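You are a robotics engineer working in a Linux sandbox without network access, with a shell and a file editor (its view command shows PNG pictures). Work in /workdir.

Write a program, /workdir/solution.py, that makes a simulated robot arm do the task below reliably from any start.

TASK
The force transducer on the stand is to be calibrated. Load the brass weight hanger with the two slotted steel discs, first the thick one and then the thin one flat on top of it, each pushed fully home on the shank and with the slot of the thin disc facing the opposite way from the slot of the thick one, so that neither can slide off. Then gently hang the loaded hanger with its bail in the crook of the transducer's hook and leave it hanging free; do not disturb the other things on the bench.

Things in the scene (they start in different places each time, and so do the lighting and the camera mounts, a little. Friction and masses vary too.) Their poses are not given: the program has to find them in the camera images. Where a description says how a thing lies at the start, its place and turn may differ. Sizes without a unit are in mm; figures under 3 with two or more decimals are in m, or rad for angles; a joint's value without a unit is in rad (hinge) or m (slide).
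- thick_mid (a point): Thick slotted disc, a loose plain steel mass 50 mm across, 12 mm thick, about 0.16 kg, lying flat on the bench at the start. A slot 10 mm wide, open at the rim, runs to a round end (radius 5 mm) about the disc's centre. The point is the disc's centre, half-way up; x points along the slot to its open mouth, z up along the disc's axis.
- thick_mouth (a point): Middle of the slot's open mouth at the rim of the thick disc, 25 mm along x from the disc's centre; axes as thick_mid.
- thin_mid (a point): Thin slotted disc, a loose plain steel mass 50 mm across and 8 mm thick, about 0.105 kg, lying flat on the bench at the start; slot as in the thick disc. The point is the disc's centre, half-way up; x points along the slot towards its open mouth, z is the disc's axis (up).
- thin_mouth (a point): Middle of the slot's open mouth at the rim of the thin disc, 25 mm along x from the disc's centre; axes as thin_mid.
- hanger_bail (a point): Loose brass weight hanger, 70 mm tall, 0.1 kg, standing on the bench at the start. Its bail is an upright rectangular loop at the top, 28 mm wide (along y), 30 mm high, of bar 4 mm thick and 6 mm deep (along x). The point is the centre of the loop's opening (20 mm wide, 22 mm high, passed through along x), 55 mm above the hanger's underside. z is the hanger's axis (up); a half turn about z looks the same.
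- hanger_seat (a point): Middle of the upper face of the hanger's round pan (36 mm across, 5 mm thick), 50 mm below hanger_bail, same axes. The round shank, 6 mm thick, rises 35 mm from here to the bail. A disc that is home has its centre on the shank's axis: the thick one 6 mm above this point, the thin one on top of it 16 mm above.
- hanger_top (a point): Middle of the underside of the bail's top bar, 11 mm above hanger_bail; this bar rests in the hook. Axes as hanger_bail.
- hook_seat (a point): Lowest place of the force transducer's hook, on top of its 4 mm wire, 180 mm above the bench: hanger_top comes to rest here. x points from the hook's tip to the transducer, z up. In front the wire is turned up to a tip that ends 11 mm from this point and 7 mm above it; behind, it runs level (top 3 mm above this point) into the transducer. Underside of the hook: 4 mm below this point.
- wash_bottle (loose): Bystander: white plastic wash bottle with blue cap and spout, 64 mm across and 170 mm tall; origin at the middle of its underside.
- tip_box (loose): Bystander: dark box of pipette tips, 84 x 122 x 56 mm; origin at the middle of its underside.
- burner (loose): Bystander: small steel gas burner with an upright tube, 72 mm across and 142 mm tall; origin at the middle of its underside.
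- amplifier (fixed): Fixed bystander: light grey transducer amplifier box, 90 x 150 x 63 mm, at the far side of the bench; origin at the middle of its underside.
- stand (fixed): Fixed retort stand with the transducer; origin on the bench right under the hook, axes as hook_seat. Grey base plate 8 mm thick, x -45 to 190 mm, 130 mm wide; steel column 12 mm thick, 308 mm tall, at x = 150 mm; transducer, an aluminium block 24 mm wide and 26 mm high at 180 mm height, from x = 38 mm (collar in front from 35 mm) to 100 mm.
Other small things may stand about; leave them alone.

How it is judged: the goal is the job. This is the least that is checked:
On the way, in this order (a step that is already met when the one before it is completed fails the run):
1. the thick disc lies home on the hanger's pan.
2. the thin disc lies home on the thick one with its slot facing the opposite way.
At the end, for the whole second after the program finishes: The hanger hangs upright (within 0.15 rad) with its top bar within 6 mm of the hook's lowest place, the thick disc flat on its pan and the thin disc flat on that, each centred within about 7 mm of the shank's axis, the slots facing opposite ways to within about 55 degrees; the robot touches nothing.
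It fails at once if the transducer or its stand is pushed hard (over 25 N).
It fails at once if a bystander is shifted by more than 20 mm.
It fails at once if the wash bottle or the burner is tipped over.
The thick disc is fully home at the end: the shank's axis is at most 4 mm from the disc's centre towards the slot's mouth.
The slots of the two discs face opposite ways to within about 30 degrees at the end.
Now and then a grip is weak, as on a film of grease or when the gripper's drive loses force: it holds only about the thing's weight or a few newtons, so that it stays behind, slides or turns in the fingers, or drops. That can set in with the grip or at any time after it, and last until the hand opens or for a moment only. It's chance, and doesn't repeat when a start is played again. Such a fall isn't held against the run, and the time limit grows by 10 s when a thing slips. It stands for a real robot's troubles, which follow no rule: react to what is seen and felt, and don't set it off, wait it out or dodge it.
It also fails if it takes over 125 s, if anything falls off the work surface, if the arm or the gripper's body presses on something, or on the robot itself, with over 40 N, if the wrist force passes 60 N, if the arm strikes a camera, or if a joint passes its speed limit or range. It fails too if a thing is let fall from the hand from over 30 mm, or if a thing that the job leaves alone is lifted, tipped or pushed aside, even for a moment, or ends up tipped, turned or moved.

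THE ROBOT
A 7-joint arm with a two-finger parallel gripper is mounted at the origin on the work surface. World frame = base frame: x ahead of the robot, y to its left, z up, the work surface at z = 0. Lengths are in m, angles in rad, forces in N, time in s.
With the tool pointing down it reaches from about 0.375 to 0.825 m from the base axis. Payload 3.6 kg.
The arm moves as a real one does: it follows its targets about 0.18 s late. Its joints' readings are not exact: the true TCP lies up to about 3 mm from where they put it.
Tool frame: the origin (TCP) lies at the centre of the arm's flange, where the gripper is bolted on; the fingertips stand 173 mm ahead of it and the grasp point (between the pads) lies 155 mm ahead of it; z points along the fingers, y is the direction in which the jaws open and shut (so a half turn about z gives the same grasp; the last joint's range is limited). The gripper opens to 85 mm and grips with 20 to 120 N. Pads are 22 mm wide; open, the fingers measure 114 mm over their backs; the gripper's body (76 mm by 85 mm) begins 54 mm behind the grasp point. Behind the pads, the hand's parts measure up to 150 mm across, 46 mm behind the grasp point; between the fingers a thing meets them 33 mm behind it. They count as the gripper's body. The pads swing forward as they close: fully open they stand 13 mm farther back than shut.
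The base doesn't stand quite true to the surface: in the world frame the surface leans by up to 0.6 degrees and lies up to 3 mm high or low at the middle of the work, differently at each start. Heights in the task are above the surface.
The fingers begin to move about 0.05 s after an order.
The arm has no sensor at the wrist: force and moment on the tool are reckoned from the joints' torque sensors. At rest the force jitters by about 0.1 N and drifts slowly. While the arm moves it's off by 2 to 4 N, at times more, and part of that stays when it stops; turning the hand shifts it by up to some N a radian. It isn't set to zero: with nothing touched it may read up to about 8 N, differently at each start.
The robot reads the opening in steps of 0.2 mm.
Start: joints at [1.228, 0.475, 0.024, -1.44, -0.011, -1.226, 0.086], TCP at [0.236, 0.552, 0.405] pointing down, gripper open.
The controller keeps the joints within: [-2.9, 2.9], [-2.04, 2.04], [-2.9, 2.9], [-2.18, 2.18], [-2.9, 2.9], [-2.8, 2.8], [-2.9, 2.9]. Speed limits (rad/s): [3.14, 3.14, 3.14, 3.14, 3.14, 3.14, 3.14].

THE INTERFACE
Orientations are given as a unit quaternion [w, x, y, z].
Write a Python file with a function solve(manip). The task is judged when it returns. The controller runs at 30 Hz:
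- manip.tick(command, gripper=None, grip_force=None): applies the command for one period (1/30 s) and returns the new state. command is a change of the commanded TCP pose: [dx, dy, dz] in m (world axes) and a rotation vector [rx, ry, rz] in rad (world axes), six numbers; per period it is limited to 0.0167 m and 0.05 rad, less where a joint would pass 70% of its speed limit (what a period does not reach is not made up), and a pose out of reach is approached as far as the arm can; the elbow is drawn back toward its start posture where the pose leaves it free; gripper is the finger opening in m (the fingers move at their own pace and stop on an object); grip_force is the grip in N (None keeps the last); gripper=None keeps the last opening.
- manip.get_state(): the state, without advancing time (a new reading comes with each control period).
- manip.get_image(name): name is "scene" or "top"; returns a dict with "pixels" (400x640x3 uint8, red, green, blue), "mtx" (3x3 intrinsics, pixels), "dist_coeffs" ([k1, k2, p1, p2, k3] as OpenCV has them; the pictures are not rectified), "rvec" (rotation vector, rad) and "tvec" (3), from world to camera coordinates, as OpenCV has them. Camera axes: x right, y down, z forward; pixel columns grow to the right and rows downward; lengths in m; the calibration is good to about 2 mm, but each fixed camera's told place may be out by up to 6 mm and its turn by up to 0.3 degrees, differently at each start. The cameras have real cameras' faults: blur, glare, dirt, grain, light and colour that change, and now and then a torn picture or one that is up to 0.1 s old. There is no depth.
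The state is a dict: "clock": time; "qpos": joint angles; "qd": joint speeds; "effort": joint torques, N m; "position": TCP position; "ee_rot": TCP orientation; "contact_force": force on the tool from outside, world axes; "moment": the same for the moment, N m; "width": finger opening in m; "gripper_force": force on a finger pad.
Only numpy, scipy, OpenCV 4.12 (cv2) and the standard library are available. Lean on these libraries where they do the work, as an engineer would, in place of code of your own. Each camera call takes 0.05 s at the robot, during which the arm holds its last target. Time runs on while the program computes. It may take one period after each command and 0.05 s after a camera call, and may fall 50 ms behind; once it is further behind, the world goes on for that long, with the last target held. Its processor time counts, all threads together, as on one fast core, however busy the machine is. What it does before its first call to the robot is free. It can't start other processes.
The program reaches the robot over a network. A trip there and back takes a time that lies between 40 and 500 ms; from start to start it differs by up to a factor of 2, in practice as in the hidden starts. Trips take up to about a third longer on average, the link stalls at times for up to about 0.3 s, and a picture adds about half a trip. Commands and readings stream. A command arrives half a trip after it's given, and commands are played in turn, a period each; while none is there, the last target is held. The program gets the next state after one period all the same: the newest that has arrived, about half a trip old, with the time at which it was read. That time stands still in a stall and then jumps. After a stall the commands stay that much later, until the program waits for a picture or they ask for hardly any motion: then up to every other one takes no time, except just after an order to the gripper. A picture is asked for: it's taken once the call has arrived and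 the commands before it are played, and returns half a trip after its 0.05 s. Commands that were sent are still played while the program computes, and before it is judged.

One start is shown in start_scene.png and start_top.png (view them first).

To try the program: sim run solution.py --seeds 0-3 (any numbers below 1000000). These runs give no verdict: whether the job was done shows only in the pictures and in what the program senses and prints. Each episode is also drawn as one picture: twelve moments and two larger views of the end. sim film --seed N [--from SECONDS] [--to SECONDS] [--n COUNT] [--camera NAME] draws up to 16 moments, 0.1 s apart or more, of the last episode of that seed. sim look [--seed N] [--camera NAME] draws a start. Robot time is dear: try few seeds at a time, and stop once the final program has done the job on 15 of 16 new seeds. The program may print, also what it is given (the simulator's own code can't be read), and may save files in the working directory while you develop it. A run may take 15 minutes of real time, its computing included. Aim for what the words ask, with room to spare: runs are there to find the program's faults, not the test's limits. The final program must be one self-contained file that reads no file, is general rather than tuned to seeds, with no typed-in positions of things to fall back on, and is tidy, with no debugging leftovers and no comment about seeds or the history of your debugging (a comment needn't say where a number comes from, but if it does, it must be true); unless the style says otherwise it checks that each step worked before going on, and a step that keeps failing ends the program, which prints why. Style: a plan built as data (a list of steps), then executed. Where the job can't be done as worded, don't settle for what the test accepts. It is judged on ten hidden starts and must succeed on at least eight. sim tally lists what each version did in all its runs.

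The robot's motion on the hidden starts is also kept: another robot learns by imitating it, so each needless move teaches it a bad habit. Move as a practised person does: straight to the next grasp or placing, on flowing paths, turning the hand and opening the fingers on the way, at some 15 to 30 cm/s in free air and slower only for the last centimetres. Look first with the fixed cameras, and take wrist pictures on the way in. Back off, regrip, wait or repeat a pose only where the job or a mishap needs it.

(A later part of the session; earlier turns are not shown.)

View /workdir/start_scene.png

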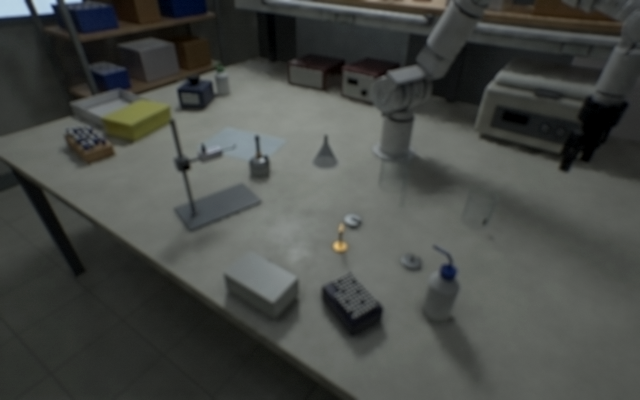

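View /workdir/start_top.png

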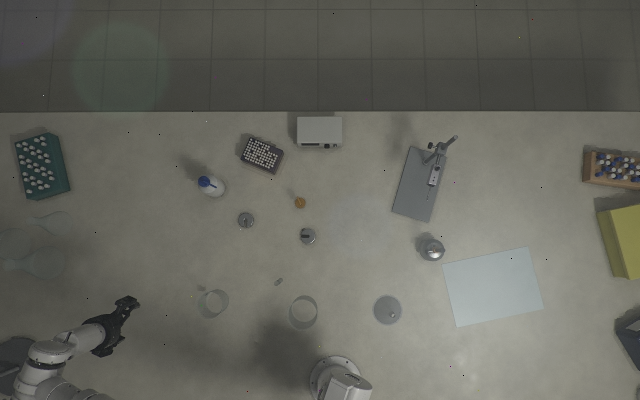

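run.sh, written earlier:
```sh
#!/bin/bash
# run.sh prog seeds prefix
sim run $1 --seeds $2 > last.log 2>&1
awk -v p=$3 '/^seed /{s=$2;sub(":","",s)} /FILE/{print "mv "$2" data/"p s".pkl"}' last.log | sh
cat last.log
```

```bash
cd /workdir; mkdir -p src; cat > src/a_vision.py <<'E'
"""Load a weight hanger with two slotted discs and hang it on the transducer's hook.

The fixed cameras find the things. Their errors, and the bench's height and lean, are
worked out on the way from views of the hand and from each touch-down.
"""
import cv2
import numpy as np
from scipy import ndimage, optimize
from scipy.spatial.transform import Rotation

cv2.setNumThreads(1)

# The things (m).
DISC_R, SLOT_R, THICK, THIN = 0.025, 0.005, 0.012, 0.008
PAN_R, PAN_H, SHANK_R = 0.018, 0.005, 0.003
BAIL_W, BAIL_MID, BAIL_TOP, HANGER_H = 0.028, 0.055, 0.066, 0.070
HOOK_H, HOOK_MID = 0.180, 0.1815
PLATE_H = 0.008
PLATE = np.array([[-0.045, -0.065], [0.19, -0.065], [0.19, 0.065], [-0.045, 0.065]])

# The part of the bench that is searched (x from, x to, y from, y to) and the plan view's step.
SEARCH_AREA = (0.29, 0.92, -0.55, 0.62)
STEP = 0.002


class Mishap(Exception):
    """A step did not work, but may after another look."""


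class Hopeless(Exception):
    """The job cannot go on."""


# ---------------------------------------------------------------- geometry

def unit(angle):
    return np.array([np.cos(angle), np.sin(angle)])


def heading(vector):
    return np.arctan2(vector[1], vector[0])


def wrap(angle, period=2 * np.pi):
    return (angle + period / 2) % period - period / 2


def length(vectors):
    return np.linalg.norm(vectors, axis=-1)


def at(xy, z):
    xy = np.asarray(xy, float)[..., :2]
    return np.concatenate([xy, np.full(xy.shape[:-1] + (1,), z)], -1)


def placed(points, xy, yaw, z=0.0):
    c, s = unit(yaw)
    return points @ np.array([[c, s, 0], [-s, c, 0], [0, 0, 1]]) + at(xy, z)


def square(xy, r):
    return xy[0] - r, xy[0] + r, xy[1] - r, xy[1] + r


ORIGIN = np.zeros(2)
RING = unit(np.linspace(0, 2 * np.pi, 20, endpoint=False)).T


def cylinder(xy, r, z0, z1):
    return np.vstack([at(xy[:2] + r * RING, z0), at(xy[:2] + r * RING, z1)])


def block(xs, ys, zs):
    return np.array([[x, y, z] for x in xs for y in ys for z in zs])


def hanger_solids(base, yaw):
    """Pan, shank and the bail's four bars, each as the corners of a convex solid."""
    bars = (((-14, 14), (40, 44)), ((-14, 14), (66, 70)), ((-14, -10), (40, 70)), ((10, 14), (40, 70)))
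    parts = [cylinder(ORIGIN, PAN_R, 0, PAN_H), cylinder(ORIGIN, SHANK_R, PAN_H, 0.04)]
    parts += [block((-3, 3), ys, zs) / 1000 for ys, zs in bars]
    return [placed(part, base, yaw, base[2]) for part in parts]


def finger_swing(width):
    """A finger's inner link at this opening, as y + iz in the tool frame, in mm."""
    reach = width * 500 - 5.7
    return complex(reach, np.sqrt(57.5 ** 2 - reach ** 2))


def finger_length(width):
    """Distance from the TCP to the fingertips."""
    return (116.2 + finger_swing(width).imag) / 1000


def hand_solids(state):
    """The gripper's dark parts and its light pads, as convex solids in the world."""
    gap, swing = state["width"] * 500, finger_swing(state["width"])
    drive, inner, turn = 30.6 + 65.7j, 13.2 + 71.7j, swing / (37 + 44j)
    knuckle, joint = drive + (31.5 - 3.8j) * turn, inner + swing
    heel, z = joint + 18 - 6.5j, joint.imag

    def link(a, b, r, xs):
        yz = np.vstack([[p.real, p.imag] + r * RING[::2] for p in (a, b)])
        return np.vstack([np.column_stack([np.full(len(yz), x), yz]) for x in xs])

    def ladder(a, b, x0, x1):
        rung = link(a + 0.45 * (b - a), a + 0.58 * (b - a), 5.3, (-x1, x1))
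        return [link(a, b, 5.3, (x0, x1)), link(a, b, 5.3, (-x0, -x1)), rung]

    finger = ladder(knuckle, heel, 8, 12.7) + ladder(inner, joint, 13.5, 17) + [
        link(drive, knuckle, 4, (-4.5, 4.5)), link(knuckle, drive + (25 + 7.5j) * turn, 4.4, (-4.5, 4.5)),
        link(heel, joint, 5.3, (-7, 7)), link(joint, joint, 5, (-13, 13)),
        block((-7, 7), (gap + 7, gap + 12.7), (z, z + 38)),
        block((-11, 11), (gap, gap + 0.5), (z + 7, z + 44))]
    pad = [block((-11, 11), (gap, gap + 7), (z + 7, z + 44))]
    palm = np.vstack([block((-13.5, 13.5), (-y, y), (h,)) for y, h in ((33, 47), (40, 66), (22, 96), (15, 99.5))])
    body = [cylinder(ORIGIN, 37, 0, 46), palm]
    rot = Rotation.from_quat(np.roll(state["ee_rot"], -1)).as_matrix()
    dark = body + finger + [part * [1, -1, 1] for part in finger]
    light = pad + [part * [1, -1, 1] for part in pad]
    return [[part / 1000 @ rot.T + state["position"] for part in parts] for parts in (dark, light)]


# ---------------------------------------------------------------- pictures

class Photo:
    """One or more frames of a still scene, with the camera's told geometry."""

    def __init__(self, frames):
        stack = np.array([frame["pixels"] for frame in frames], np.float32)
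        # The median of three frames also gets rid of a torn one.
        self.rgb = stack.sum(0) - stack.max(0) - stack.min(0) if len(stack) == 3 else stack.mean(0)
        self.mtx = np.array(frames[0]["mtx"], float)
        self.dist = np.ravel(frames[0]["dist_coeffs"]).astype(float)
        self.rot = Rotation.from_rotvec(np.ravel(frames[0]["rvec"])).as_matrix()
        self.eye = -self.rot.T @ np.ravel(frames[0]["tvec"])

    def project(self, points):
        p = (points - self.eye) @ self.rot.T
        x, y = p[..., 0] / p[..., 2], p[..., 1] / p[..., 2]
        k1, k2, p1, p2, k3 = self.dist
        r = x * x + y * y
        gain = 1 + r * (k1 + r * (k2 + r * k3))
        u = x * gain + 2 * p1 * x * y + p2 * (r + 2 * x * x)
        v = y * gain + 2 * p2 * x * y + p1 * (r + 2 * y * y)
        return np.stack([u, v], -1) * np.diag(self.mtx)[:2] + self.mtx[:2, 2]

    def on_plane(self, pixels, z):
        pixels = np.asarray(pixels, float)
        ideal = cv2.undistortPoints(pixels.reshape(-1, 1, 2), self.mtx, self.dist)
        rays = at(ideal.reshape(pixels.shape), 1.0) @ self.rot
        return self.eye[:2] + rays[..., :2] * (z - self.eye[2]) / rays[..., 2:]

    def plan_view(self, area, z):
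        """The picture resampled on a level plane, and each sample's x and y."""
        xs, ys = np.arange(area[0], area[1], STEP), np.arange(area[2], area[3], STEP)
        grid = np.stack(np.meshgrid(xs, ys, indexing="ij"), -1)
        uv = self.project(at(grid, z)).astype(np.float32)
        return np.maximum(cv2.remap(self.rgb, uv, None, cv2.INTER_CUBIC, borderMode=cv2.BORDER_REPLICATE), 0), grid

    def window(self, points, margin):
        """The pixels around some world points, and their coordinates."""
        uv = self.project(np.reshape(points, (-1, 3)))
        h, w = self.rgb.shape[:2]
        u0, v0 = np.clip(np.floor(uv.min(0) - margin), 0, [w - 2, h - 2]).astype(int)
        u1, v1 = np.clip(np.ceil(uv.max(0) + margin) + 1, [u0 + 2, v0 + 2], [w, h]).astype(int)
        return self.rgb[v0:v1, u0:u1], np.stack(np.meshgrid(np.arange(u0, u1), np.arange(v0, v1)), -1)

    def silhouette(self, uv, solids, fine=6):
        """The share of each of a window's pixels that convex solids cover."""
        h, w = uv.shape[:2]
        canvas = np.zeros((h * fine, w * fine), np.uint8)
        for solid in solids:
            corners = (self.project(solid) - uv[0, 0] + 0.5) * fine - 0.5
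            cv2.fillConvexPoly(canvas, cv2.convexHull(np.round(corners * 16).astype(np.int32)), 255, shift=4)
        return cv2.resize(canvas, (w, h), interpolation=cv2.INTER_AREA) / 255.0


def blurred(image, sigma):
    return cv2.GaussianBlur(np.ascontiguousarray(image), (0, 0), max(sigma, 0.2))


def shifted(image, duv):
    return ndimage.shift(image, (duv[1], duv[0]), order=1, mode="nearest")


def balanced(rgb):
    return rgb / np.median(rgb[::4, ::4], (0, 1))


def linear_light(rgb):
    return (rgb / 100) ** 2


def round_kernel(r):
    return cv2.getStructuringElement(cv2.MORPH_ELLIPSE, (2 * r + 1, 2 * r + 1))


def peak(score):
    return np.unravel_index(score.argmax(), score.shape)


def inside(distance, softness=0.0015):
    return 0.5 - 0.5 * np.tanh(distance / softness)


def band(distance, width):
    return np.exp(-0.5 * (distance / width) ** 2)


def ramps(uv):
    r = (uv - uv.mean((0, 1))) / 10
    return [np.ones(uv.shape[:2]), r[..., 0], r[..., 1]]


def edge_field(rgb):
    """Edge direction (as a doubled angle) and clearness, whatever the contrast's sign."""
    grey = blurred(np.log(rgb.mean(2) + 10), 0.6)
    t = ((cv2.Scharr(grey, -1, 0, 1) + 1j * cv2.Scharr(grey, -1, 1, 0)) / 32) ** 2
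    return (blurred(t.real, 0.9) + 1j * blurred(t.imag, 0.9)) / (blurred(np.abs(t), 0.9) + 0.02 ** 2)


def regress(layers, data, weight):
    """Best mix of the layers for the data: weighted residuals, and each layer's shade."""
    w = np.reshape(weight, (-1, 1))
    a = np.reshape(layers, (len(layers), -1)).T * w
    b = data.reshape(len(a), -1) * w
    shades = np.linalg.solve(a.T @ a + 1e-4 * np.eye(len(layers)), a.T @ b)
    return b - a @ shades, shades


def fit_layers(draw, data, start, scale, weight=1.0, rounds=2):
    """Fit the shape parameters of draw(); shades are free, stray pixels lose weight each round."""
    base = weight = weight * np.ones(data.shape[:2])
    start, x = np.array(start, float), np.zeros(len(start))

    def misfit(x):
        return regress(draw(start + x * scale), data, weight)[0].ravel()

    for _ in range(rounds):
        fit = optimize.least_squares(misfit, x, lambda x: optimize.approx_fprime(x, misfit, 0.05),
                                     max_nfev=10, xtol=3e-3, ftol=3e-4)
        x = fit.x
        error = length(fit.fun.reshape(*base.shape, -1)) / (weight + 1e-9)
        weight = base / np.hypot(1, error / (2 * np.percentile(error[base >= base.max() / 2], 75) + 1e-9))
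    return start + x * scale, weight


# ---------------------------------------------------------------- the top camera's finds

def find_rings(plan, grid, count):
    """The places that look most like a disc's rim, with scores from 0 to 1."""
    edges = edge_field(plan)
    k = np.arange(-16, 17) * STEP
    w = k[:, None] + 1j * k
    ring = band(np.abs(w) - DISC_R, 0.0015)
    ring = ring / ring.sum() * np.exp(2j * np.angle(w))
    score = sum(cv2.filter2D(part(edges).copy(), -1, part(ring).copy()) for part in (np.real, np.imag))
    peaks = map(tuple, np.argwhere(score == cv2.dilate(score, np.ones((21, 21)))))
    return [(grid[p], score[p]) for p in sorted(peaks, key=lambda p: -score[p])[:count]]


def disc_outline(xy, centre, slot):
    """Signed distances to the rim and to the slot, and the angles of their normals."""
    w = ((xy[..., 0] - centre[0]) + 1j * (xy[..., 1] - centre[1])) * np.exp(-1j * slot)
    s = np.minimum(w.real, 0) + 1j * w.imag
    return np.abs(w) - DISC_R, SLOT_R - np.abs(s), np.angle(w), np.angle(s)


def fit_disc(top, xy, height):
    """Centre and slot direction of the disc whose upper face is near xy at this height."""
    plan, grid = top.plan_view(square(xy, 0.03), height)
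    edges = edge_field(plan)
    rgb, uv = top.window(at(xy, height), 12)
    upper, lower, flat = top.on_plane(uv, height), top.on_plane(uv, height - 0.01), ramps(uv)

    def flank_score(slot):
        rim, cut, _, across = disc_outline(grid, xy, slot)
        return np.average((edges * np.exp(-2j * (across + slot))).real, weights=band(cut, 0.002) * (rim < -0.004))

    def draw(p):
        rim, cut, around, across = disc_outline(upper, p, p[2])
        rim_foot, cut_foot = disc_outline(lower, p, p[2])[:2]
        whole, solid = inside(rim), inside(cut)
        rim_edge, cut_edge = band(rim + 0.0008, 0.0013) * solid, band(cut + 0.0003, 0.0013) * whole
        return (flat + [whole * solid * f for f in flat]
                + [inside(rim - 0.009, 0.004), inside(rim - 0.003, 0.002), whole, whole * (1 - solid) * rim / DISC_R,
                   inside(np.minimum(rim, rim_foot)) - whole, whole * (inside(np.minimum(cut, cut_foot)) - solid),
                   rim_edge, cut_edge, cut_edge * np.sin(across), cut_edge * np.cos(across)]
                + [rim_edge * f(k * around) for k in (1, 2, 3) for f in (np.cos, np.sin)])

    slot = max(np.arange(0, 2 * np.pi, 0.1), key=flank_score)
    p = fit_layers(draw, np.log(rgb + 10), [*xy, slot], [0.001, 0.001, 0.05])[0]
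    return p[:2], p[2]


def contact_shadow(top, xy):
    """How much darker the bench is right around a disc; the thick one shades it more."""
    rgb, uv = top.window(at(xy, 0), 18)
    grey, (one, u, v) = np.log(rgb.mean(2) + 1), ramps(uv)
    r = length(top.on_plane(uv, 0.005) - xy)
    layers = [one, u, v, u * u, u * v, v * v, v ** 3]
    weight = outer = (r > 0.044) & (r < 0.06)
    for _ in range(3):
        dark = np.tensordot(regress(layers, grey, weight)[1][:, 0], layers, 1) - grey
        weight = outer / np.hypot(1, dark / 0.02)
    typical = np.mean([np.median(dark[(r > a) & (r < a + 0.002)]) for a in np.arange(0.028, 0.039, 0.002)])
    return max(typical + dark[(r > 0.028) & (r < 0.04)].clip(-0.1, 0.5).mean(), 0.01)


def find_pan(top, plan, grid):
    """Centre of the hanger's bare brass pan."""
    colour = balanced(plan)
    brass = blurred(colour[..., 0] - colour[..., 2], 1.2)
    score = cv2.erode(brass - cv2.blur(brass, (51, 51)), round_kernel(6))
    if score.max() < 0.05:
        raise Hopeless("the hanger is not to be seen standing on the bench")
    rgb, uv = top.window(at(grid[peak(score)], PAN_H), 9)
    xy, flat = top.on_plane(uv, PAN_H), ramps(uv)
    tint = np.log((rgb[..., 0] + 10) / (rgb[..., 2] + 10))
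    return fit_layers(lambda p: flat + [inside(length(xy - p) - PAN_R, 0.002)], tint, grid[peak(score)], 0.001)[0]


def find_stand(top, plan, grid):
    """The stand's origin and yaw, from the outline of its base plate."""
    points, normals = [], []
    for a, b in zip(PLATE, np.roll(PLATE, -1, 0)):
        for d in np.arange(0.008, length(b - a) - 0.006, 0.003):
            points.append(a + d * unit(heading(b - a)))
            normals.append(unit(heading(b - a) - np.pi / 2))
    points, normals = at(points, 0), at(normals, 0)
    slope = np.dstack(np.gradient(blurred(np.log(plan.mean(2) + 10), 2)[::2, ::2]))
    slope /= length(slope)[..., None] + 0.02
    found = []
    for yaw in np.arange(-0.9, 0.91, 0.05):
        kernel = np.zeros((105, 105, 2), np.float32)
        i, j = np.round(placed(points, ORIGIN, yaw)[:, :2] / (2 * STEP)).astype(int).T + 52
        kernel[i, j] = placed(normals, ORIGIN, yaw)[:, :2]
        score = sum(cv2.filter2D(slope[..., k], -1, kernel[..., k], borderType=cv2.BORDER_CONSTANT) for k in (0, 1))
        found.append((score.max() / length(kernel).sum(), *grid[::2, ::2][peak(score)], yaw))
    if max(found)[0] < 0.3:
        raise Hopeless("the stand is not to be seen")
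    pose, grey = np.array(max(found)[1:]), top.rgb.mean(2)
    for reach in (0.008, 0.005):
        p, n = placed(points, pose, pose[2], PLATE_H), placed(normals, ORIGIN, pose[2])
        p[np.sum(n * (top.eye - p), 1) > 0, 2] = 0.0
        offsets = np.arange(-reach, reach, 0.00025)
        uv = top.project(p[:, None] + offsets[:, None] * n[:, None])
        profiles = ndimage.map_coordinates(grey, [uv[..., 1], uv[..., 0]], order=1)
        edge = offsets[ndimage.gaussian_filter1d(profiles, 6, axis=1, order=1, mode="nearest").argmax(1)]
        a = np.column_stack([n[:, :2], np.cross(p - at(pose, 0), n)[:, 2], np.ones(len(n))])
        pose += optimize.least_squares(lambda x: a @ x - edge, np.zeros(4), lambda x: a.copy(),
                                       loss="cauchy", f_scale=0.0007).x[:3]
    return pose[:2], pose[2]


def find_bottle(top, plan, grid):
    """The wash bottle and its spout, as upright posts (x, y, radius, height)."""
    colour = blurred(balanced(plan), 0.8)
    blue = colour[..., 2] - colour[..., :2].max(2)
    blue -= cv2.blur(blue, (61, 61))
    cap = peak(blurred(cv2.erode(blue, round_kernel(4)), 3))
    away, tinted = length(grid - grid[cap]), blue >= min(0.5 * blue[cap], blue[cap])
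    axis = top.on_plane(top.project(at(grid[tinted & (away < 0.024)].mean(0), PLATE_H)), 0.135)
    joined = cv2.connectedComponents(cv2.dilate(tinted.astype(np.uint8), round_kernel(2)))[1]
    end = grid[peak(away * (tinted & (joined == joined[cap]) & (away < 0.09)))]
    end = top.on_plane(top.project(at(end, PLATE_H)), 0.16)
    return [(*axis, 0.033, 0.125), (*axis, 0.018, 0.175)] + [(*xy, 0.007, 0.175) for xy in np.linspace(axis, end, 6)]


def find_tip_box(top, plan, grid):
    """The tip box, known by its pattern of tips, as upright posts."""
    grey = np.log(plan.mean(2) + 10)
    dots = cv2.morphologyEx(cv2.morphologyEx(grey, cv2.MORPH_TOPHAT, round_kernel(3)), cv2.MORPH_CLOSE, round_kernel(3))
    middle = peak(cv2.blur(np.minimum(dots, np.percentile(dots, 99.2)), (41, 41)))
    near = length(grid - grid[middle])
    mask = ((dots > 0.5 * np.median(dots[near < 0.03])) & (near < 0.085)).astype(np.uint8)
    tips = grid[(cv2.morphologyEx(mask, cv2.MORPH_OPEN, round_kernel(3)) > 0) | (near < 0.01)]
    corners = cv2.boxPoints(cv2.minAreaRect(top.on_plane(top.project(at(tips, PLATE_H)), 0.056).astype(np.float32)))
    yaw = heading(max(np.diff(corners[:3], axis=0), key=length))
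    spots = placed(block(np.linspace(-0.053, 0.053, 9), np.linspace(-0.034, 0.034, 6), (0,)), corners.mean(0), yaw)
    return [(x, y, 0.011, 0.058) for x, y, _ in spots]


# ---------------------------------------------------------------- silhouette fits

def fit_hand(photo, state, blur, hidden=()):
    """By how many pixels the hand is seen away from where readings and calibration put it."""
    dark, pads = hand_solids(state)
    rgb, uv = photo.window(np.vstack(dark), 9)
    data, (one, u, v) = linear_light(rgb.mean(2)), ramps(uv)
    body = photo.silhouette(uv, dark)
    light = photo.silhouette(uv, pads) * (1 - body)
    pattern = -blurred(body, blur)[7:-7, 7:-7].astype(np.float32)
    guess = np.array(cv2.minMaxLoc(cv2.matchTemplate(rgb.mean(2), pattern, cv2.TM_CCOEFF_NORMED))[3]) - 7.0
    z = state["position"][2]
    wrist = cylinder(state["position"], 0.05, z - 0.005, z + 0.2)
    weight = (1 - blurred(photo.silhouette(uv, [wrist, *hidden], 2), 1)) * cv2.dilate(body, np.ones((9, 9)))

    def draw(p):
        mask = blurred(shifted(body, p), p[2])
        return [one, u, v, u * u, u * v, v * v, mask, mask * u, mask * v, mask * (1 - mask),
                blurred(shifted(light, p), p[2])]

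    return fit_layers(draw, data, [*guess, blur], [1, 1, 0.3], shifted(weight, guess))[0][:2]


def fit_hanger(scene, xy, hidden):
    """The bare hanger in the scene camera: pixel offset, the bail's yaw and the lens's blur."""
    base = at(xy, 0)
    rgb, uv = scene.window(cylinder(xy, PAN_R, 0, HANGER_H), 10)
    data, flat, colour = linear_light(rgb), ramps(uv), balanced(rgb)
    brass = blurred((colour[..., 0] - colour[..., 2]) / (colour.sum(2) + 0.1), 2)
    guess = uv[peak(brass)] - scene.project(at(xy, PAN_H / 2))
    pan, shank = hanger_solids(base, 0)[:2]
    stem, face = scene.silhouette(uv, [shank]), scene.silhouette(uv, [pan[len(RING):]])
    fixed = [face * (1 - stem), scene.silhouette(uv, [pan]) - face, stem]
    area = scene.silhouette(uv, [cylinder(xy, 0.03, 0, 0.075)]) * (1 - scene.silhouette(uv, hidden))
    area = shifted(blurred(area, 1), guess)

    def masks(yaw):
        bail = hanger_solids(base, yaw)[2:]
        upper = scene.silhouette(uv, [bar[1::2] for bar in bail[:2]])
        return fixed + [scene.silhouette(uv, bail) - upper, upper]

    def draw(parts, p):
        return flat + [blurred(shifted(part, p), p[2]) for part in parts]

    turns = np.arange(24) * np.pi / 24
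    bank = [masks(yaw) for yaw in turns]
    p, weight = fit_layers(lambda p: draw(np.mean(bank, 0), [*p, 1.7]), data, guess, 1, area, 1)
    p = [*p, 1.7]
    for _ in range(2):
        cost = np.array([np.sum(regress(draw(parts, p), data, area)[0] ** 2) for parts in bank])
        k = cost.argmin()
        p, weight = fit_layers(lambda p: draw(bank[k], p), data, p, [1, 1, 0.3], area)
    a, b, c = cost[k - 1], cost[k], cost[(k + 1) % len(cost)]
    return p[:2], turns[k] + turns[1] * 0.5 * (a - c) / (a - 2 * b + c), p[2]


def gauge_disc(scene, xy, slot, offset, blur, hidden):
    """A disc's thickness as the scene camera shows it, or None if something is in the way."""
    rgb, uv = scene.window(cylinder(xy, DISC_R, 0, THICK), 9)
    covered = scene.silhouette(uv, hidden)
    if np.average(covered, weights=scene.silhouette(uv, [cylinder(xy, DISC_R, 0, THICK)]) + 1e-9) > 0.15:
        return None
    area = blurred(scene.silhouette(uv, [cylinder(xy, 0.04, -0.004, 0.014)]) * (1 - covered), 1)
    floor, flat = scene.on_plane(uv - offset, 0), ramps(uv)
    rise = scene.on_plane(uv - offset, 1) - floor
    side = unit(heading(scene.eye[:2] - xy) + np.pi / 2)

    def draw(p):
        levels = [np.maximum(*disc_outline(floor + z * rise, p, slot)[:2]) for z in np.linspace(p[2], 0, 4)]
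        face, whole = inside(levels[0], 0.002), inside(np.min(levels, 0), 0.002)
        s = (floor - p[:2]) @ side / DISC_R
        shade = inside(length(floor - p[:2]) - 0.03, 0.008) * (1 - whole)
        return flat + [blurred(m, blur) for m in [face, face * s, shade] + [(whole - face) * s ** k for k in range(3)]]

    return fit_layers(draw, linear_light(rgb), [*xy, 0.01], 0.001, shifted(area, offset), 1)[0][2]


# ---------------------------------------------------------------- putting the measurements together

class Survey:
    """Least-squares estimate of the cameras' errors, the bench's plane and the things' places.

    The frame is that of the arm's own readings. A mark is the index of a place's x and y.
    """

    CAMERA = {"top": 0, "scene": 6}
    SPREAD = np.array(2 * (3 * [0.004] + 3 * [0.0035]) + [0.0025, 0.006, 0.006])
    MIDDLE = np.array([0.55, 0.0])

    def __init__(self, photos):
        self.photos = photos
        self.x = np.zeros(len(self.SPREAD))
        self.terms = [lambda x: x[:len(self.SPREAD)] / self.SPREAD]
        self.covariance = np.diag(self.SPREAD ** 2)

    def mark(self, xy):
        self.x = np.append(self.x, xy)
        self.put(len(self.x) - 2, xy, 0.05)
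        return len(self.x) - 2

    def put(self, mark, xy, spread):
        self.terms.append(lambda x: (x[mark:mark + 2] - xy) / spread)

    def saw(self, camera, mark, height, pixel, spread):
        self.terms.append(lambda x: (self.pixel(camera, self.point(mark, height, x), x) - pixel) / spread)

    def saw_point(self, camera, point, offset, spread):
        pixel = self.photos[camera].project(point) + offset
        self.terms.append(lambda x: (self.pixel(camera, point, x) - pixel) / spread)

    def touched(self, xy, z, spread):
        self.terms.append(lambda x: [(self.bench(xy, x) - z) / spread])

    def solve(self):
        def residuals(x):
            return np.concatenate([term(x) for term in self.terms])

        jacobian = optimize.approx_fprime(self.x, residuals, 1e-6)
        self.covariance = np.linalg.inv(jacobian.T @ jacobian)
        for _ in range(3):
            self.x = self.x - self.covariance @ jacobian.T @ residuals(self.x)

    def bench(self, xy, x=None):
        x = self.x if x is None else x
        return x[12] + (xy[..., :2] - self.MIDDLE) @ x[13:15]

    def bench_doubt(self, xy):
        row = np.r_[1, xy[:2] - self.MIDDLE]
        return np.sqrt(row @ self.covariance[12:15, 12:15] @ row)

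    def point(self, mark, height=0.0, x=None):
        x = self.x if x is None else x
        xy = x[mark:mark + 2]
        return np.append(xy - height * x[13:15], self.bench(xy, x) + height)

    def as_told(self, camera, point, x=None):
        """Where a point would have to be for the told calibration to show it as the camera does."""
        error = (self.x if x is None else x)[self.CAMERA[camera]:][:6]
        eye = self.photos[camera].eye
        return eye + (point - eye) @ cv2.Rodrigues(error[3:])[0].T + error[:3]

    def pixel(self, camera, point, x=None):
        return self.photos[camera].project(self.as_told(camera, point, x))
E
cat > src/b_arm.py <<'E'


# ---------------------------------------------------------------- the arm

RATE = 30
START = np.array([0.2357, 0.5518, 0.4047])  # the TCP's target before the first command
SPEED, TURN_SPEED = 0.27, 1.3
LAST_JOINT_RANGE = 2.65
GRIP_FORCE = 50


def profile(cruise, ramp):
    """Progress from 0 to 1, one value a period, with rounded ramps of speed."""
    speed = np.ones(1)
    for seconds in (cruise, ramp, ramp / 3):
        speed = np.convolve(speed, np.ones(max(1, int(np.ceil(seconds * RATE)))))
    return np.cumsum(speed) / speed.sum()


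def stroke(delta, speed=SPEED):
    """A straight move by (dx, dy, dz, dyaw). Sideways ramps are long, or the arm would sway."""
    delta = np.array(delta, float)
    ramp = 0.6 if length(delta[:2]) > 0.004 else 0.25
    return np.outer(profile(max(length(delta[:3]) / speed, abs(delta[3]) / TURN_SPEED), ramp), delta)


def blend(start, strokes, overlap):
    """A path of strokes, each of which begins `overlap` seconds before the last has ended."""
    begins, end = [], 0
    for part in strokes:
        begins.append(max(end - min(int(overlap * RATE), len(part)), *begins[-1:], 0))
        end = begins[-1] + len(part)
    path = np.tile(start, (end, 1))
    for begin, part in zip(begins, strokes):
        path[begin:begin + len(part)] += part
        path[begin + len(part):] += part[-1]
    return path


class Arm:
    """Keeps the tool pointing down. A pose is the TCP's x, y, z and the yaw of the tool's x axis."""

    def __init__(self, manip):
        self.manip = manip
        self.state = manip.get_state()
        self.recent = [self.state]
        tool = Rotation.from_quat(np.roll(self.state["ee_rot"], -1))
        self.pose = np.append(START, heading(tool.apply([1, 0, 0])))
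        self.opening = self.state["width"]
        self.held_width = None

    def tick(self, pose=None):
        delta = np.zeros(4) if pose is None else pose - self.pose
        self.pose = self.pose + delta
        self.state = self.manip.tick([*delta[:3], 0, 0, delta[3]], self.opening, GRIP_FORCE)
        if self.state["clock"] > self.recent[-1]["clock"]:
            self.recent = self.recent[-7:] + [self.state]

    def check_grip(self):
        if self.held_width and self.state["width"] < self.held_width - 0.004:
            self.held_width = None
            raise Mishap("it slipped out of the fingers")

    def follow(self, path, opening=None):
        """Play a path, changing the opening in its middle part; brake if the load is lost."""
        openings = np.interp(np.linspace(0, 1, len(path)), [0.25, 0.65], [self.opening, opening or self.opening])
        for pose, self.opening in zip(path, openings):
            step = pose - self.pose
            self.tick(pose)
            try:
                self.check_grip()
            except Mishap:
                for share in np.linspace(0.8, 0, 5):
                    self.tick(self.pose + share * step)
                raise

    def move_by(self, delta, speed=SPEED):
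        self.follow(self.pose + stroke(delta, speed))

    def settle(self, tolerance=0.0004):
        for _ in range(2 * RATE):
            if all(length(s["position"] - self.pose[:3]) < tolerance for s in self.recent[-4:]):
                return
            self.tick()
            self.check_grip()

    def picture(self, camera, count=1):
        photo = Photo([self.manip.get_image(camera) for _ in range(count)])
        self.state = self.manip.get_state()
        return photo

    def touch_down(self, lowest, speed, force):
        """Creep down until something bears the hand; the TCP's height there, or None.

        The target is never far below the last reading, so a stalled link cannot make it press hard.
        """
        free, lead, waited = [self.state["contact_force"][2]], 0.0006 + 0.45 * speed, 0
        while waited < 1.5 * RATE:
            self.check_grip()
            before, now = self.recent[-3], self.recent[-1]
            z, push = now["position"][2], now["contact_force"][2]
            if before["position"][2] - z > 0.7 * speed * (now["clock"] - before["clock"]):
                free = free[-8:] + [push]
            if push - np.median(free) > force and (free[-1] != push or push - np.median(free) > 2.5 * force):
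                self.tick(np.r_[self.pose[:2], z, self.pose[3]])
                return z
            target = min(self.pose[2], max(self.pose[2] - speed / RATE, z - lead, lowest))
            waited = waited + 1 if target > self.pose[2] - 1e-5 else 0
            self.tick(np.r_[self.pose[:2], target, self.pose[3]])
        return None

    def set_fingers(self, opening, speed):
        steps = max(2, int(abs(opening - self.opening) / speed * RATE))
        for self.opening in np.linspace(self.opening, opening, steps):
            self.tick()

    def grip(self, width):
        """Close on a thing and check that it has the expected width."""
        self.set_fingers(width - 0.002, 0.04)
        self.opening = width - 0.015
        for _ in range(2 * RATE):
            self.tick()
            widths = [s["width"] for s in self.recent[-5:]]
            if np.ptp(widths) < 0.0003 and widths[-1] < width + 0.003:
                break
        if abs(self.state["width"] - width) > 0.003:
            raise Mishap(f"the fingers closed to {self.state['width'] * 1000:.1f} mm, not {width * 1000:.0f} mm")
        self.held_width = self.state["width"]

    def release(self, opening):
        width, self.held_width = self.state["width"], None
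        self.opening = width - 0.001
        self.set_fingers(opening, 0.04)
        for _ in range(2 * RATE):
            if self.state["width"] > min(width + 0.003, opening - 0.001):
                return
            self.tick()
        raise Hopeless("the fingers do not open")


def clearance(poses, opening, posts, load=None):
    """For each pose, the hand's least distance to upright posts (x, y, radius, height).

    A load is the radius of what is carried and how far it reaches below the fingertips.
    """
    poses, posts = np.atleast_2d(poses), np.array(posts)
    w = (posts[:, 0] - poses[:, :1] + 1j * (posts[:, 1] - poses[:, 1:2])) * np.exp(-1j * poses[:, 3:])
    tips, half = finger_length(opening), opening / 2
    # Half sizes along x and y, rounding, and reach below the TCP: fingers, links, knuckles, body.
    parts = [(0.011, half + 0.014, 0, tips), (0.018, half + 0.032, 0, tips - 0.038),
             (0.016, max(0.069, half + 0.032), 0, 0.1), (0, 0, 0.04, 0.048)]
    if load:
        parts.append((0, 0, load[0], tips + load[1]))
    gaps = []
    for x, y, r, reach in parts:
        dx, dy = np.abs(w.real) - x, np.abs(w.imag) - y
        beside = np.hypot(dx.clip(0), dy.clip(0)) + np.maximum(dx, dy).clip(None, 0) - r - posts[:, 2]
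        gaps.append(np.maximum(beside, poses[:, 2:3] - reach - posts[:, 3]))
    return np.min(gaps, (0, 2))


def route(start, goal, opening, posts, load=None, rise=0.02, drop=0.02, run_in=ORIGIN):
    """The lowest, roundest arch from start to goal that keeps clear of the posts."""
    ends = clearance([start, goal], opening, posts, load)
    wanted = min(0.015, ends.min() - 0.001)
    across = (goal - start) * [1, 1, 0, 1] - [*run_in, 0, 0]
    tried = []
    for extra in (0, 0.02, 0.04, 0.06, 0.08, 0.11, 0.15, 0.19):
        leave = max(start[2] + rise, min(start[2], goal[2]) + rise + extra)
        arrive = max(goal[2] + drop, min(start[2], goal[2]) + rise + extra) if extra else goal[2] + drop
        for overlap in (0.6, 0.3):
            path = blend(start, [stroke([0, 0, leave - start[2], 0]), stroke(across + [0, 0, arrive - leave, 0]),
                                 stroke([*run_in, goal[2] - arrive, 0], 0.2)], overlap)
            afar = np.minimum(length(path[:, :2] - start[:2]), length(path[:, :2] - goal[:2]))
            spare = np.min(clearance(path[::2], opening, posts, load) - np.minimum(wanted + 0.2 * afar[::2], 0.02))
            if spare >= 0:
                return path
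            tried.append((spare - 0.01 * extra, path))
    return max(tried, key=lambda t: t[0])[1]


def wrist_angles(xy, yaw):
    """The yaws, half turns apart, that the last joint can reach at this place."""
    options = heading(xy) + wrap(yaw - heading(xy), np.pi) + np.pi * np.array([0, -1, 1])
    return [a for a in options if abs(a - heading(xy)) < LAST_JOINT_RANGE]
E
cat > src/c_job.py <<'E'


# ---------------------------------------------------------------- the job

DISC_OPENING, BAIL_OPENING = 0.068, 0.048
TIP_GAP = 0.002  # fingertips above a gripped disc's underside
STANDOFF = 0.047  # from the shank to the disc's centre before it is slid on
PUSH = SLOT_R - SHANK_R + 0.002  # how far past the shank's axis the disc's centre is driven
BAIL_GRIP = 0.042  # fingertips above the hanger's underside
HOOK_STANDOFF = 0.03


class Thing:
    """A survey mark and a yaw; for a disc also its thickness and the height it is to lie at."""

    def __init__(self, mark, yaw, thickness=None, seat=None):
        self.mark, self.yaw, self.thickness, self.seat = mark, yaw, thickness, seat
        self.loaded = False


class Job:
    def __init__(self, manip):
        self.arm = Arm(manip)

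    def look(self):
        arm = self.arm
        top, scene = arm.picture("top", 3), arm.picture("scene", 2)
        self.survey = survey = Survey({"top": top, "scene": scene})
        plan, grid = top.plan_view(SEARCH_AREA, PLATE_H)
        self.bystanders = find_bottle(top, plan, grid) + find_tip_box(top, plan, grid)
        xy, yaw = find_stand(top, plan, grid)
        self.stand = Thing(self.seen_from_top(xy, PLATE_H), yaw)
        pan = find_pan(top, plan, grid)
        rings = find_rings(plan, grid, 2)
        found = [fit_disc(top, xy, 0.01) for xy, _ in rings]
        offset, yaw, self.blur = fit_hanger(scene, pan, [cylinder(xy, 0.036, -0.005, 0.017) for xy, _ in found])
        self.hanger = Thing(self.seen_from_top(pan, PAN_H), yaw)
        survey.saw("scene", self.hanger.mark, 0.01, scene.project(at(pan, 0.01)) + offset, 0.15)
        hidden = [cylinder(np.array(p), p[2] + 0.006, 0, p[3]) for p in self.bystanders + [(*pan, PAN_R, HANGER_H)]]
        gauged = [gauge_disc(scene, *disc, offset, self.blur, hidden) for disc in found]
        odds = 40 * np.log(contact_shadow(top, found[0][0]) / contact_shadow(top, found[1][0]))
        if None not in gauged:
            odds += np.clip(1000 * (gauged[0] - gauged[1]), -5, 5)
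        thick, thin = found if odds > 0 else found[::-1]
        self.discs = {
            "thick": Thing(self.seen_from_top(thick[0], 0.01), thick[1], THICK, PAN_H),
            "thin": Thing(self.seen_from_top(thin[0], 0.01), thin[1], THIN, PAN_H + THICK)}
        survey.saw_point("top", arm.state["position"] - [0, 0, 0.09], fit_hand(top, arm.state, 0.5), 0.8)
        survey.solve()
        print('odds',odds,'bail',yaw,[(self.where(d),d.yaw) for d in self.discs.values()],self.where(self.hanger),self.where(self.stand))

    def seen_from_top(self, xy, height):
        mark = self.survey.mark(xy)
        self.survey.saw("top", mark, height, self.survey.photos["top"].project(at(xy, height)), 0.2)
        return mark

    def where(self, thing, height=0.0):
        return self.survey.point(thing.mark, height)

    def posts(self, *without):
        posts = list(self.bystanders)
        stand = [(x, 0, 0.004, 0.188) for x in np.arange(-0.01, 0.04, 0.008)]
        stand += [(x, 0, 0.015, 0.195 if x < 0.07 else 0.22) for x in np.arange(0.047, 0.14, 0.015)]
        stand += [(0.15, 0, 0.025, 0.31), (0.15, 0.035, 0.015, 0.2)]
        stand += [(x, y, 0.02, PLATE_H) for x in np.linspace(-0.03, 0.175, 9) for y in (-0.05, 0.05)]
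        posts += [(*placed(np.array([x, y, 0]), self.where(self.stand), self.stand.yaw)[:2], r, h) for x, y, r, h in stand]
        if self.hanger not in without:
            xy = self.where(self.hanger)[:2]
            posts += [(*xy, BAIL_W / 2, HANGER_H), (*xy, PAN_R, PAN_H)]
        for disc in self.discs.values():
            if disc not in without and not (disc.loaded and self.hanger in without):
                xy = self.where(self.hanger if disc.loaded else disc)[:2]
                posts.append((*xy, DISC_R, disc.thickness + disc.loaded * disc.seat))
        return posts

    def ways_on(self, disc, direction, yaw_now):
        """(Total turn, yaw to grip at, yaw to slide on at) for each way the wrist allows."""
        ways = []
        for grip in wrist_angles(self.where(disc), disc.yaw):
            for slide in wrist_angles(self.where(self.hanger), direction):
                if abs(wrap(disc.yaw + slide - grip - direction)) < 0.1:
                    ways.append((abs(grip - yaw_now) + abs(slide - grip), grip, slide))
        return ways

    def choose_direction(self):
        hanger, (thick, thin) = self.where(self.hanger), self.discs.values()
        view = heading(self.survey.photos["scene"].eye - hanger)
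        options = []
        for skew in np.arange(-0.8, 0.81, 0.1):
            for direction in (view + skew, view + skew + np.pi):
                cost, yaw = 6 * abs(skew), self.arm.pose[3]
                for disc, way in ((thick, direction), (thin, direction + np.pi)):
                    turn, _, yaw = min(self.ways_on(disc, way, yaw), default=(100, 0, 0))
                    z = hanger[2] + disc.seat + finger_length(2 * DISC_R) + TIP_GAP + 0.006
                    poses = [[*(hanger[:2] - d * unit(way)), z, way] for d in (0, STANDOFF / 2, STANDOFF)]
                    room = clearance(poses, 0.06, self.posts(thick, disc, self.hanger), (DISC_R, TIP_GAP)).min()
                    cost += turn + 300 * max(0, 0.012 - room) + 3000 * max(0, 0.002 - room)
                options.append((cost, direction))
        self.direction = min(options)[1]

    def pick_disc(self, name):
        arm, disc = self.arm, self.discs[name]
        if name == "thick":
            self.choose_direction()
        self.way = self.direction + (np.pi if name == "thin" else 0)
        _, yaw, self.slide_yaw = min(self.ways_on(disc, self.way, arm.pose[3]))
        spot, reach = self.where(disc), finger_length(DISC_OPENING)
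        margin = 0.001 + 2.5 * self.survey.bench_doubt(spot)
        goal = np.append(spot + [0, 0, reach + margin], yaw)
        print('room',clearance(goal-[0,0,margin,0],DISC_OPENING,self.posts(disc)))
        rise = 0.07 if length(arm.pose[:2] - self.where(self.hanger)[:2]) < 0.03 else 0.0
        arm.follow(route(arm.pose, goal, DISC_OPENING, self.posts(disc), rise=rise, drop=0.04 if rise else .1), DISC_OPENING)
        z = arm.touch_down(goal[2] - 2 * margin - 0.003, 0.006, 4)
        print('touch',z - reach - spot[2])
        self.survey.touched(spot[:2], z - reach, 0.0003)
        arm.move_by([0, 0, finger_length(2 * DISC_R) - reach + TIP_GAP, 0])
        self.survey.solve()
        arm.grip(2 * DISC_R)
        self.gripped_at = arm.pose.copy()

    def disc_pose(self, disc, short, height):
        """The pose that holds the disc `short` of the shank with its underside at this height."""
        ahead = (self.where(disc)[:2] - self.gripped_at[:2]) @ unit(disc.yaw)
        xyz = self.where(self.hanger, height) - at((short + ahead) * unit(self.way), 0)
        return np.append(xyz + [0, 0, TIP_GAP + finger_length(2 * DISC_R)], self.slide_yaw)

    def offer_disc(self, name):
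        arm, disc = self.arm, self.discs[name]
        self.height = max(disc.seat + 0.003, THIN + 0.003)
        goal = self.disc_pose(disc, STANDOFF, self.height)
        arm.follow(route(arm.pose, goal, 2 * DISC_R, self.posts(disc), (DISC_R, TIP_GAP), rise=0.025, drop=0.012))
        arm.settle()
        self.sight_hand()
        print('corr',1000*(self.disc_pose(disc, STANDOFF, self.height)-goal),'ahead',1000*(self.where(disc)[:2] - self.gripped_at[:2]))

    def sight_hand(self):
        arm = self.arm
        scene = arm.picture("scene")
        tips = arm.state["position"] - [0, 0, finger_length(arm.state["width"])]
        hanger = self.where(self.hanger)
        hidden = [cylinder(tips, 0.03, tips[2] - 0.03, tips[2] + 0.012), cylinder(hanger, 0.016, hanger[2], hanger[2] + HANGER_H)]
        offset = fit_hand(scene, arm.state, self.blur, hidden)
        print('hand',offset,'read-cmd',1000*(arm.state['position']-arm.pose[:3]))
        self.survey.saw_point("scene", arm.state["position"] - [0, 0, 0.1], offset, np.array([0.15, 0.25]))
        self.survey.solve()
        return scene, offset

    def slide_home(self, name):
        arm, disc = self.arm, self.discs[name]
        lined_up = self.disc_pose(disc, STANDOFF - 0.008, self.height)
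        home = self.disc_pose(disc, -PUSH, self.height)
        arm.follow(blend(arm.pose, [stroke(lined_up - arm.pose), stroke(home - lined_up, 0.03)], 0.5))
        arm.settle()
        self.sight_hand()

    def set_down_disc(self, name):
        arm, disc = self.arm, self.discs[name]
        rest = self.disc_pose(disc, 0, disc.seat)[2]
        margin = 0.0007 + 2 * self.survey.bench_doubt(arm.pose)
        arm.move_by([0, 0, min(0, rest + margin - arm.pose[2]), 0])
        z = arm.touch_down(rest - margin - 0.005, 0.005, 4)
        print('seat',z-rest)
        self.survey.touched(arm.pose[:2], self.survey.bench(arm.pose) + z - rest, 0.0004)
        arm.release(0.06)
        disc.loaded = True
        old, push = self.hanger.mark, 0.002 * unit(self.way)
        new = self.hanger.mark = self.survey.mark(self.where(self.hanger)[:2])
        self.survey.terms.append(lambda x: (x[new:new + 2] - x[old:old + 2] - push) / 0.0007)
        self.survey.solve()

    def pick_hanger(self):
        arm = self.arm
        hook = self.where(self.stand)
        _, yaw, self.hang_yaw = min((abs(a - arm.pose[3]) + abs(b - a), a, b)
                                    for a in wrist_angles(arm.pose, self.hanger.yaw) for b in wrist_angles(hook, self.stand.yaw))
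        goal = np.append(self.where(self.hanger, BAIL_GRIP) + [0, 0, finger_length(BAIL_W)], yaw)
        up = (goal - arm.pose) * [0, 0, 1, 0]
        arm.follow(blend(arm.pose, [stroke(up), stroke(goal - arm.pose - up)], 0.15))
        arm.settle(0.001)
        arm.picture('scene')
        arm.grip(BAIL_W)
        arm.picture('scene')
        print('bail width',arm.state['width'])

    def hang_pose(self, short, height):
        xyz = self.where(self.stand, HOOK_H) - at(short * unit(self.stand.yaw), 0)
        return np.append(xyz + [0, 0, height - HOOK_H + BAIL_GRIP + finger_length(BAIL_W)], self.hang_yaw)

    def offer_hanger(self):
        arm = self.arm
        goal = self.hang_pose(HOOK_STANDOFF, HOOK_MID - BAIL_MID)
        arm.follow(route(arm.pose, goal, BAIL_W, self.posts(self.hanger), rise=0.03, drop=0, run_in=0.015 * unit(self.stand.yaw)))
        arm.settle()
        arm.picture('scene')

    def thread_bail(self):
        arm = self.arm
        over = self.hang_pose(0, HOOK_MID - BAIL_MID)
        rest = self.hang_pose(0, HOOK_H - BAIL_TOP)
        margin = 0.002 + 2 * self.survey.bench_doubt(rest)
        arm.follow(blend(arm.pose, [stroke(over - arm.pose, 0.05), stroke(rest - over + [0, 0, margin, 0], 0.02)], 0.3))
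        z = arm.touch_down(rest[2] - margin - 0.003, 0.0025, 3)
        print('hook',z-rest[2],margin)

    def let_go(self):
        arm = self.arm
        arm.release(BAIL_OPENING)
        arm.move_by([*(-0.03 * unit(self.stand.yaw)), 0.06, 0])
        arm.settle(0.002)
        arm.picture('scene')


PLAN = [
    (Job.look,),
    (Job.pick_disc, "thick"), (Job.offer_disc, "thick"), (Job.slide_home, "thick"), (Job.set_down_disc, "thick"),
    (Job.pick_disc, "thin"), (Job.offer_disc, "thin"), (Job.slide_home, "thin"), (Job.set_down_disc, "thin"),
    (Job.pick_hanger,), (Job.offer_hanger,), (Job.thread_bail,), (Job.let_go,)]


def solve(manip):
    job = Job(manip)
    for action, *args in PLAN:
        print(job.arm.state['clock'],action.__name__,*args)
        action(job, *args)
E
cat > src/z_harness.py <<'E'

import pickle, sys, traceback
np.set_printoptions(precision=4,suppress=True,linewidth=200)
_solve=solve
class Spy:
    def __init__(s,m): s.m=m;s.log=[];s.pics=[];s.job=None
    def get_state(s): return s.m.get_state()
    def ctx(s):
        f=sys._getframe(2);n=[]
        while f:
            if isinstance(f.f_locals.get('self'),Job): s.job=f.f_locals['self'];n.append(f.f_code.co_name)
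            f=f.f_back
        return n[-1] if n else ''
    def tick(s,c,g=None,f=None):
        st=s.m.tick(c,g,f);n=s.ctx();s.log.append((n,s.job.arm.pose.copy(),g,st));return st
    def get_image(s,c):
        im=s.m.get_image(c);n=s.ctx();j=s.job;info=None
        if getattr(j,'discs',None): info=dict(x=j.survey.x.copy(),hanger=j.where(j.hanger),yaw=j.hanger.yaw,stand=j.where(j.stand,.18),syaw=j.stand.yaw,blur=j.blur,way=getattr(j,'way',0),discs={k:(j.where(d),d.yaw,d.loaded) for k,d in j.discs.items()})
        s.pics.append((n,c,im,s.m.get_state(),info));return im
def solve(m):
    s=Spy(m)
    name='data/tmp_%d.pkl'%(abs(m.get_state()['contact_force'][0])*1e6);print('FILE',name)
    try:
        try: _solve(s)
        except Exception: print(traceback.format_exc()[-700:])
        a=s.job.arm;print('END',a.state['clock']);a.held_width=None
        if a.state['clock']<115:
            a.move_by([0,0,max(0,.4-a.pose[2]),0]);a.move_by([*(.38*unit(heading(a.pose)+.35)-a.pose[:2]),0,0]);a.settle(.01);a.picture('top');a.picture('scene')
    finally: pickle.dump((s.log,s.pics),open(name,'wb'))
E
cat > dev.sh <<'E'
cat src/a_vision.py src/b_arm.py src/c_job.py > solution.py; cat solution.py src/z_harness.py > dev.py; [ -n "$1" ] && ./run.sh dev.py $1 r | grep -v FILE
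E
chmod +x dev.sh; bash dev.sh 1
```

```text
seed 1: ran (52.0 s, 0.63 s of it while the program computed)
  peaks (forces smoothed over 0.04 s; joint_speed as a share of its limit): {'wrist_N': 22.04, 'joint_speed': 0.4}
  printed:
    0.0 look
    odds 17.505703394099026 bail 1.9717719397994176 [(array([ 0.5913,  0.213 , -0.0006]), np.float64(2.5060066663896583)), (array([ 0.3958,  0.3478, -0.0007]), np.float64(5.911856247365968))] [ 0.463   0.1227 -0.0006] [ 0.6551 -0.1362 -0.0005]
    2.1667 pick_disc thick
    room [0.0653]
    touch 0.0012859639915965347
    9.1083 offer_disc thick
    hand [-0.8889  2.2491] read-cmd [ 0.0843 -0.0504 -0.0419]
    corr [-1.8614 -2.2184  0.338   0.    ] ahead [-1.4691 -2.2711]
    12.6667 slide_home thick
    hand [-0.8047  2.1548] read-cmd [-0.8131 -0.3697  0.4208]
    16.175 set_down_disc thick
    seat 0.0011563716207338426
    18.0417 pick_disc thin
    room [0.1387]
    touch 0.0004762737941205117
    23.0583 offer_disc thin
    hand [-0.7817  2.067 ] read-cmd [ 0.0576 -0.0547 -0.0365]
    corr [ 0.0195 -0.018  -0.0015  0.    ] ahead [ 0.0614 -0.0741]
    27.6083 slide_home thin
    hand [-0.8127  2.1336] read-cmd [ 0.0741  0.3234 -0.0548]
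    31.0083 set_down_disc thin
    seat 0.0001733385382271524
    32.6333 pick_hanger
    bail width 0.026699999999999998
    37.65 offer_hanger
    41.4083 thread_bail
    hook 0.0027446765888921587 0.003305143534147198
    44.4833 let_go
    END 46.9917
seed 1 drawn, picture: /workdir/pics/film_33_1.png
1 run
```

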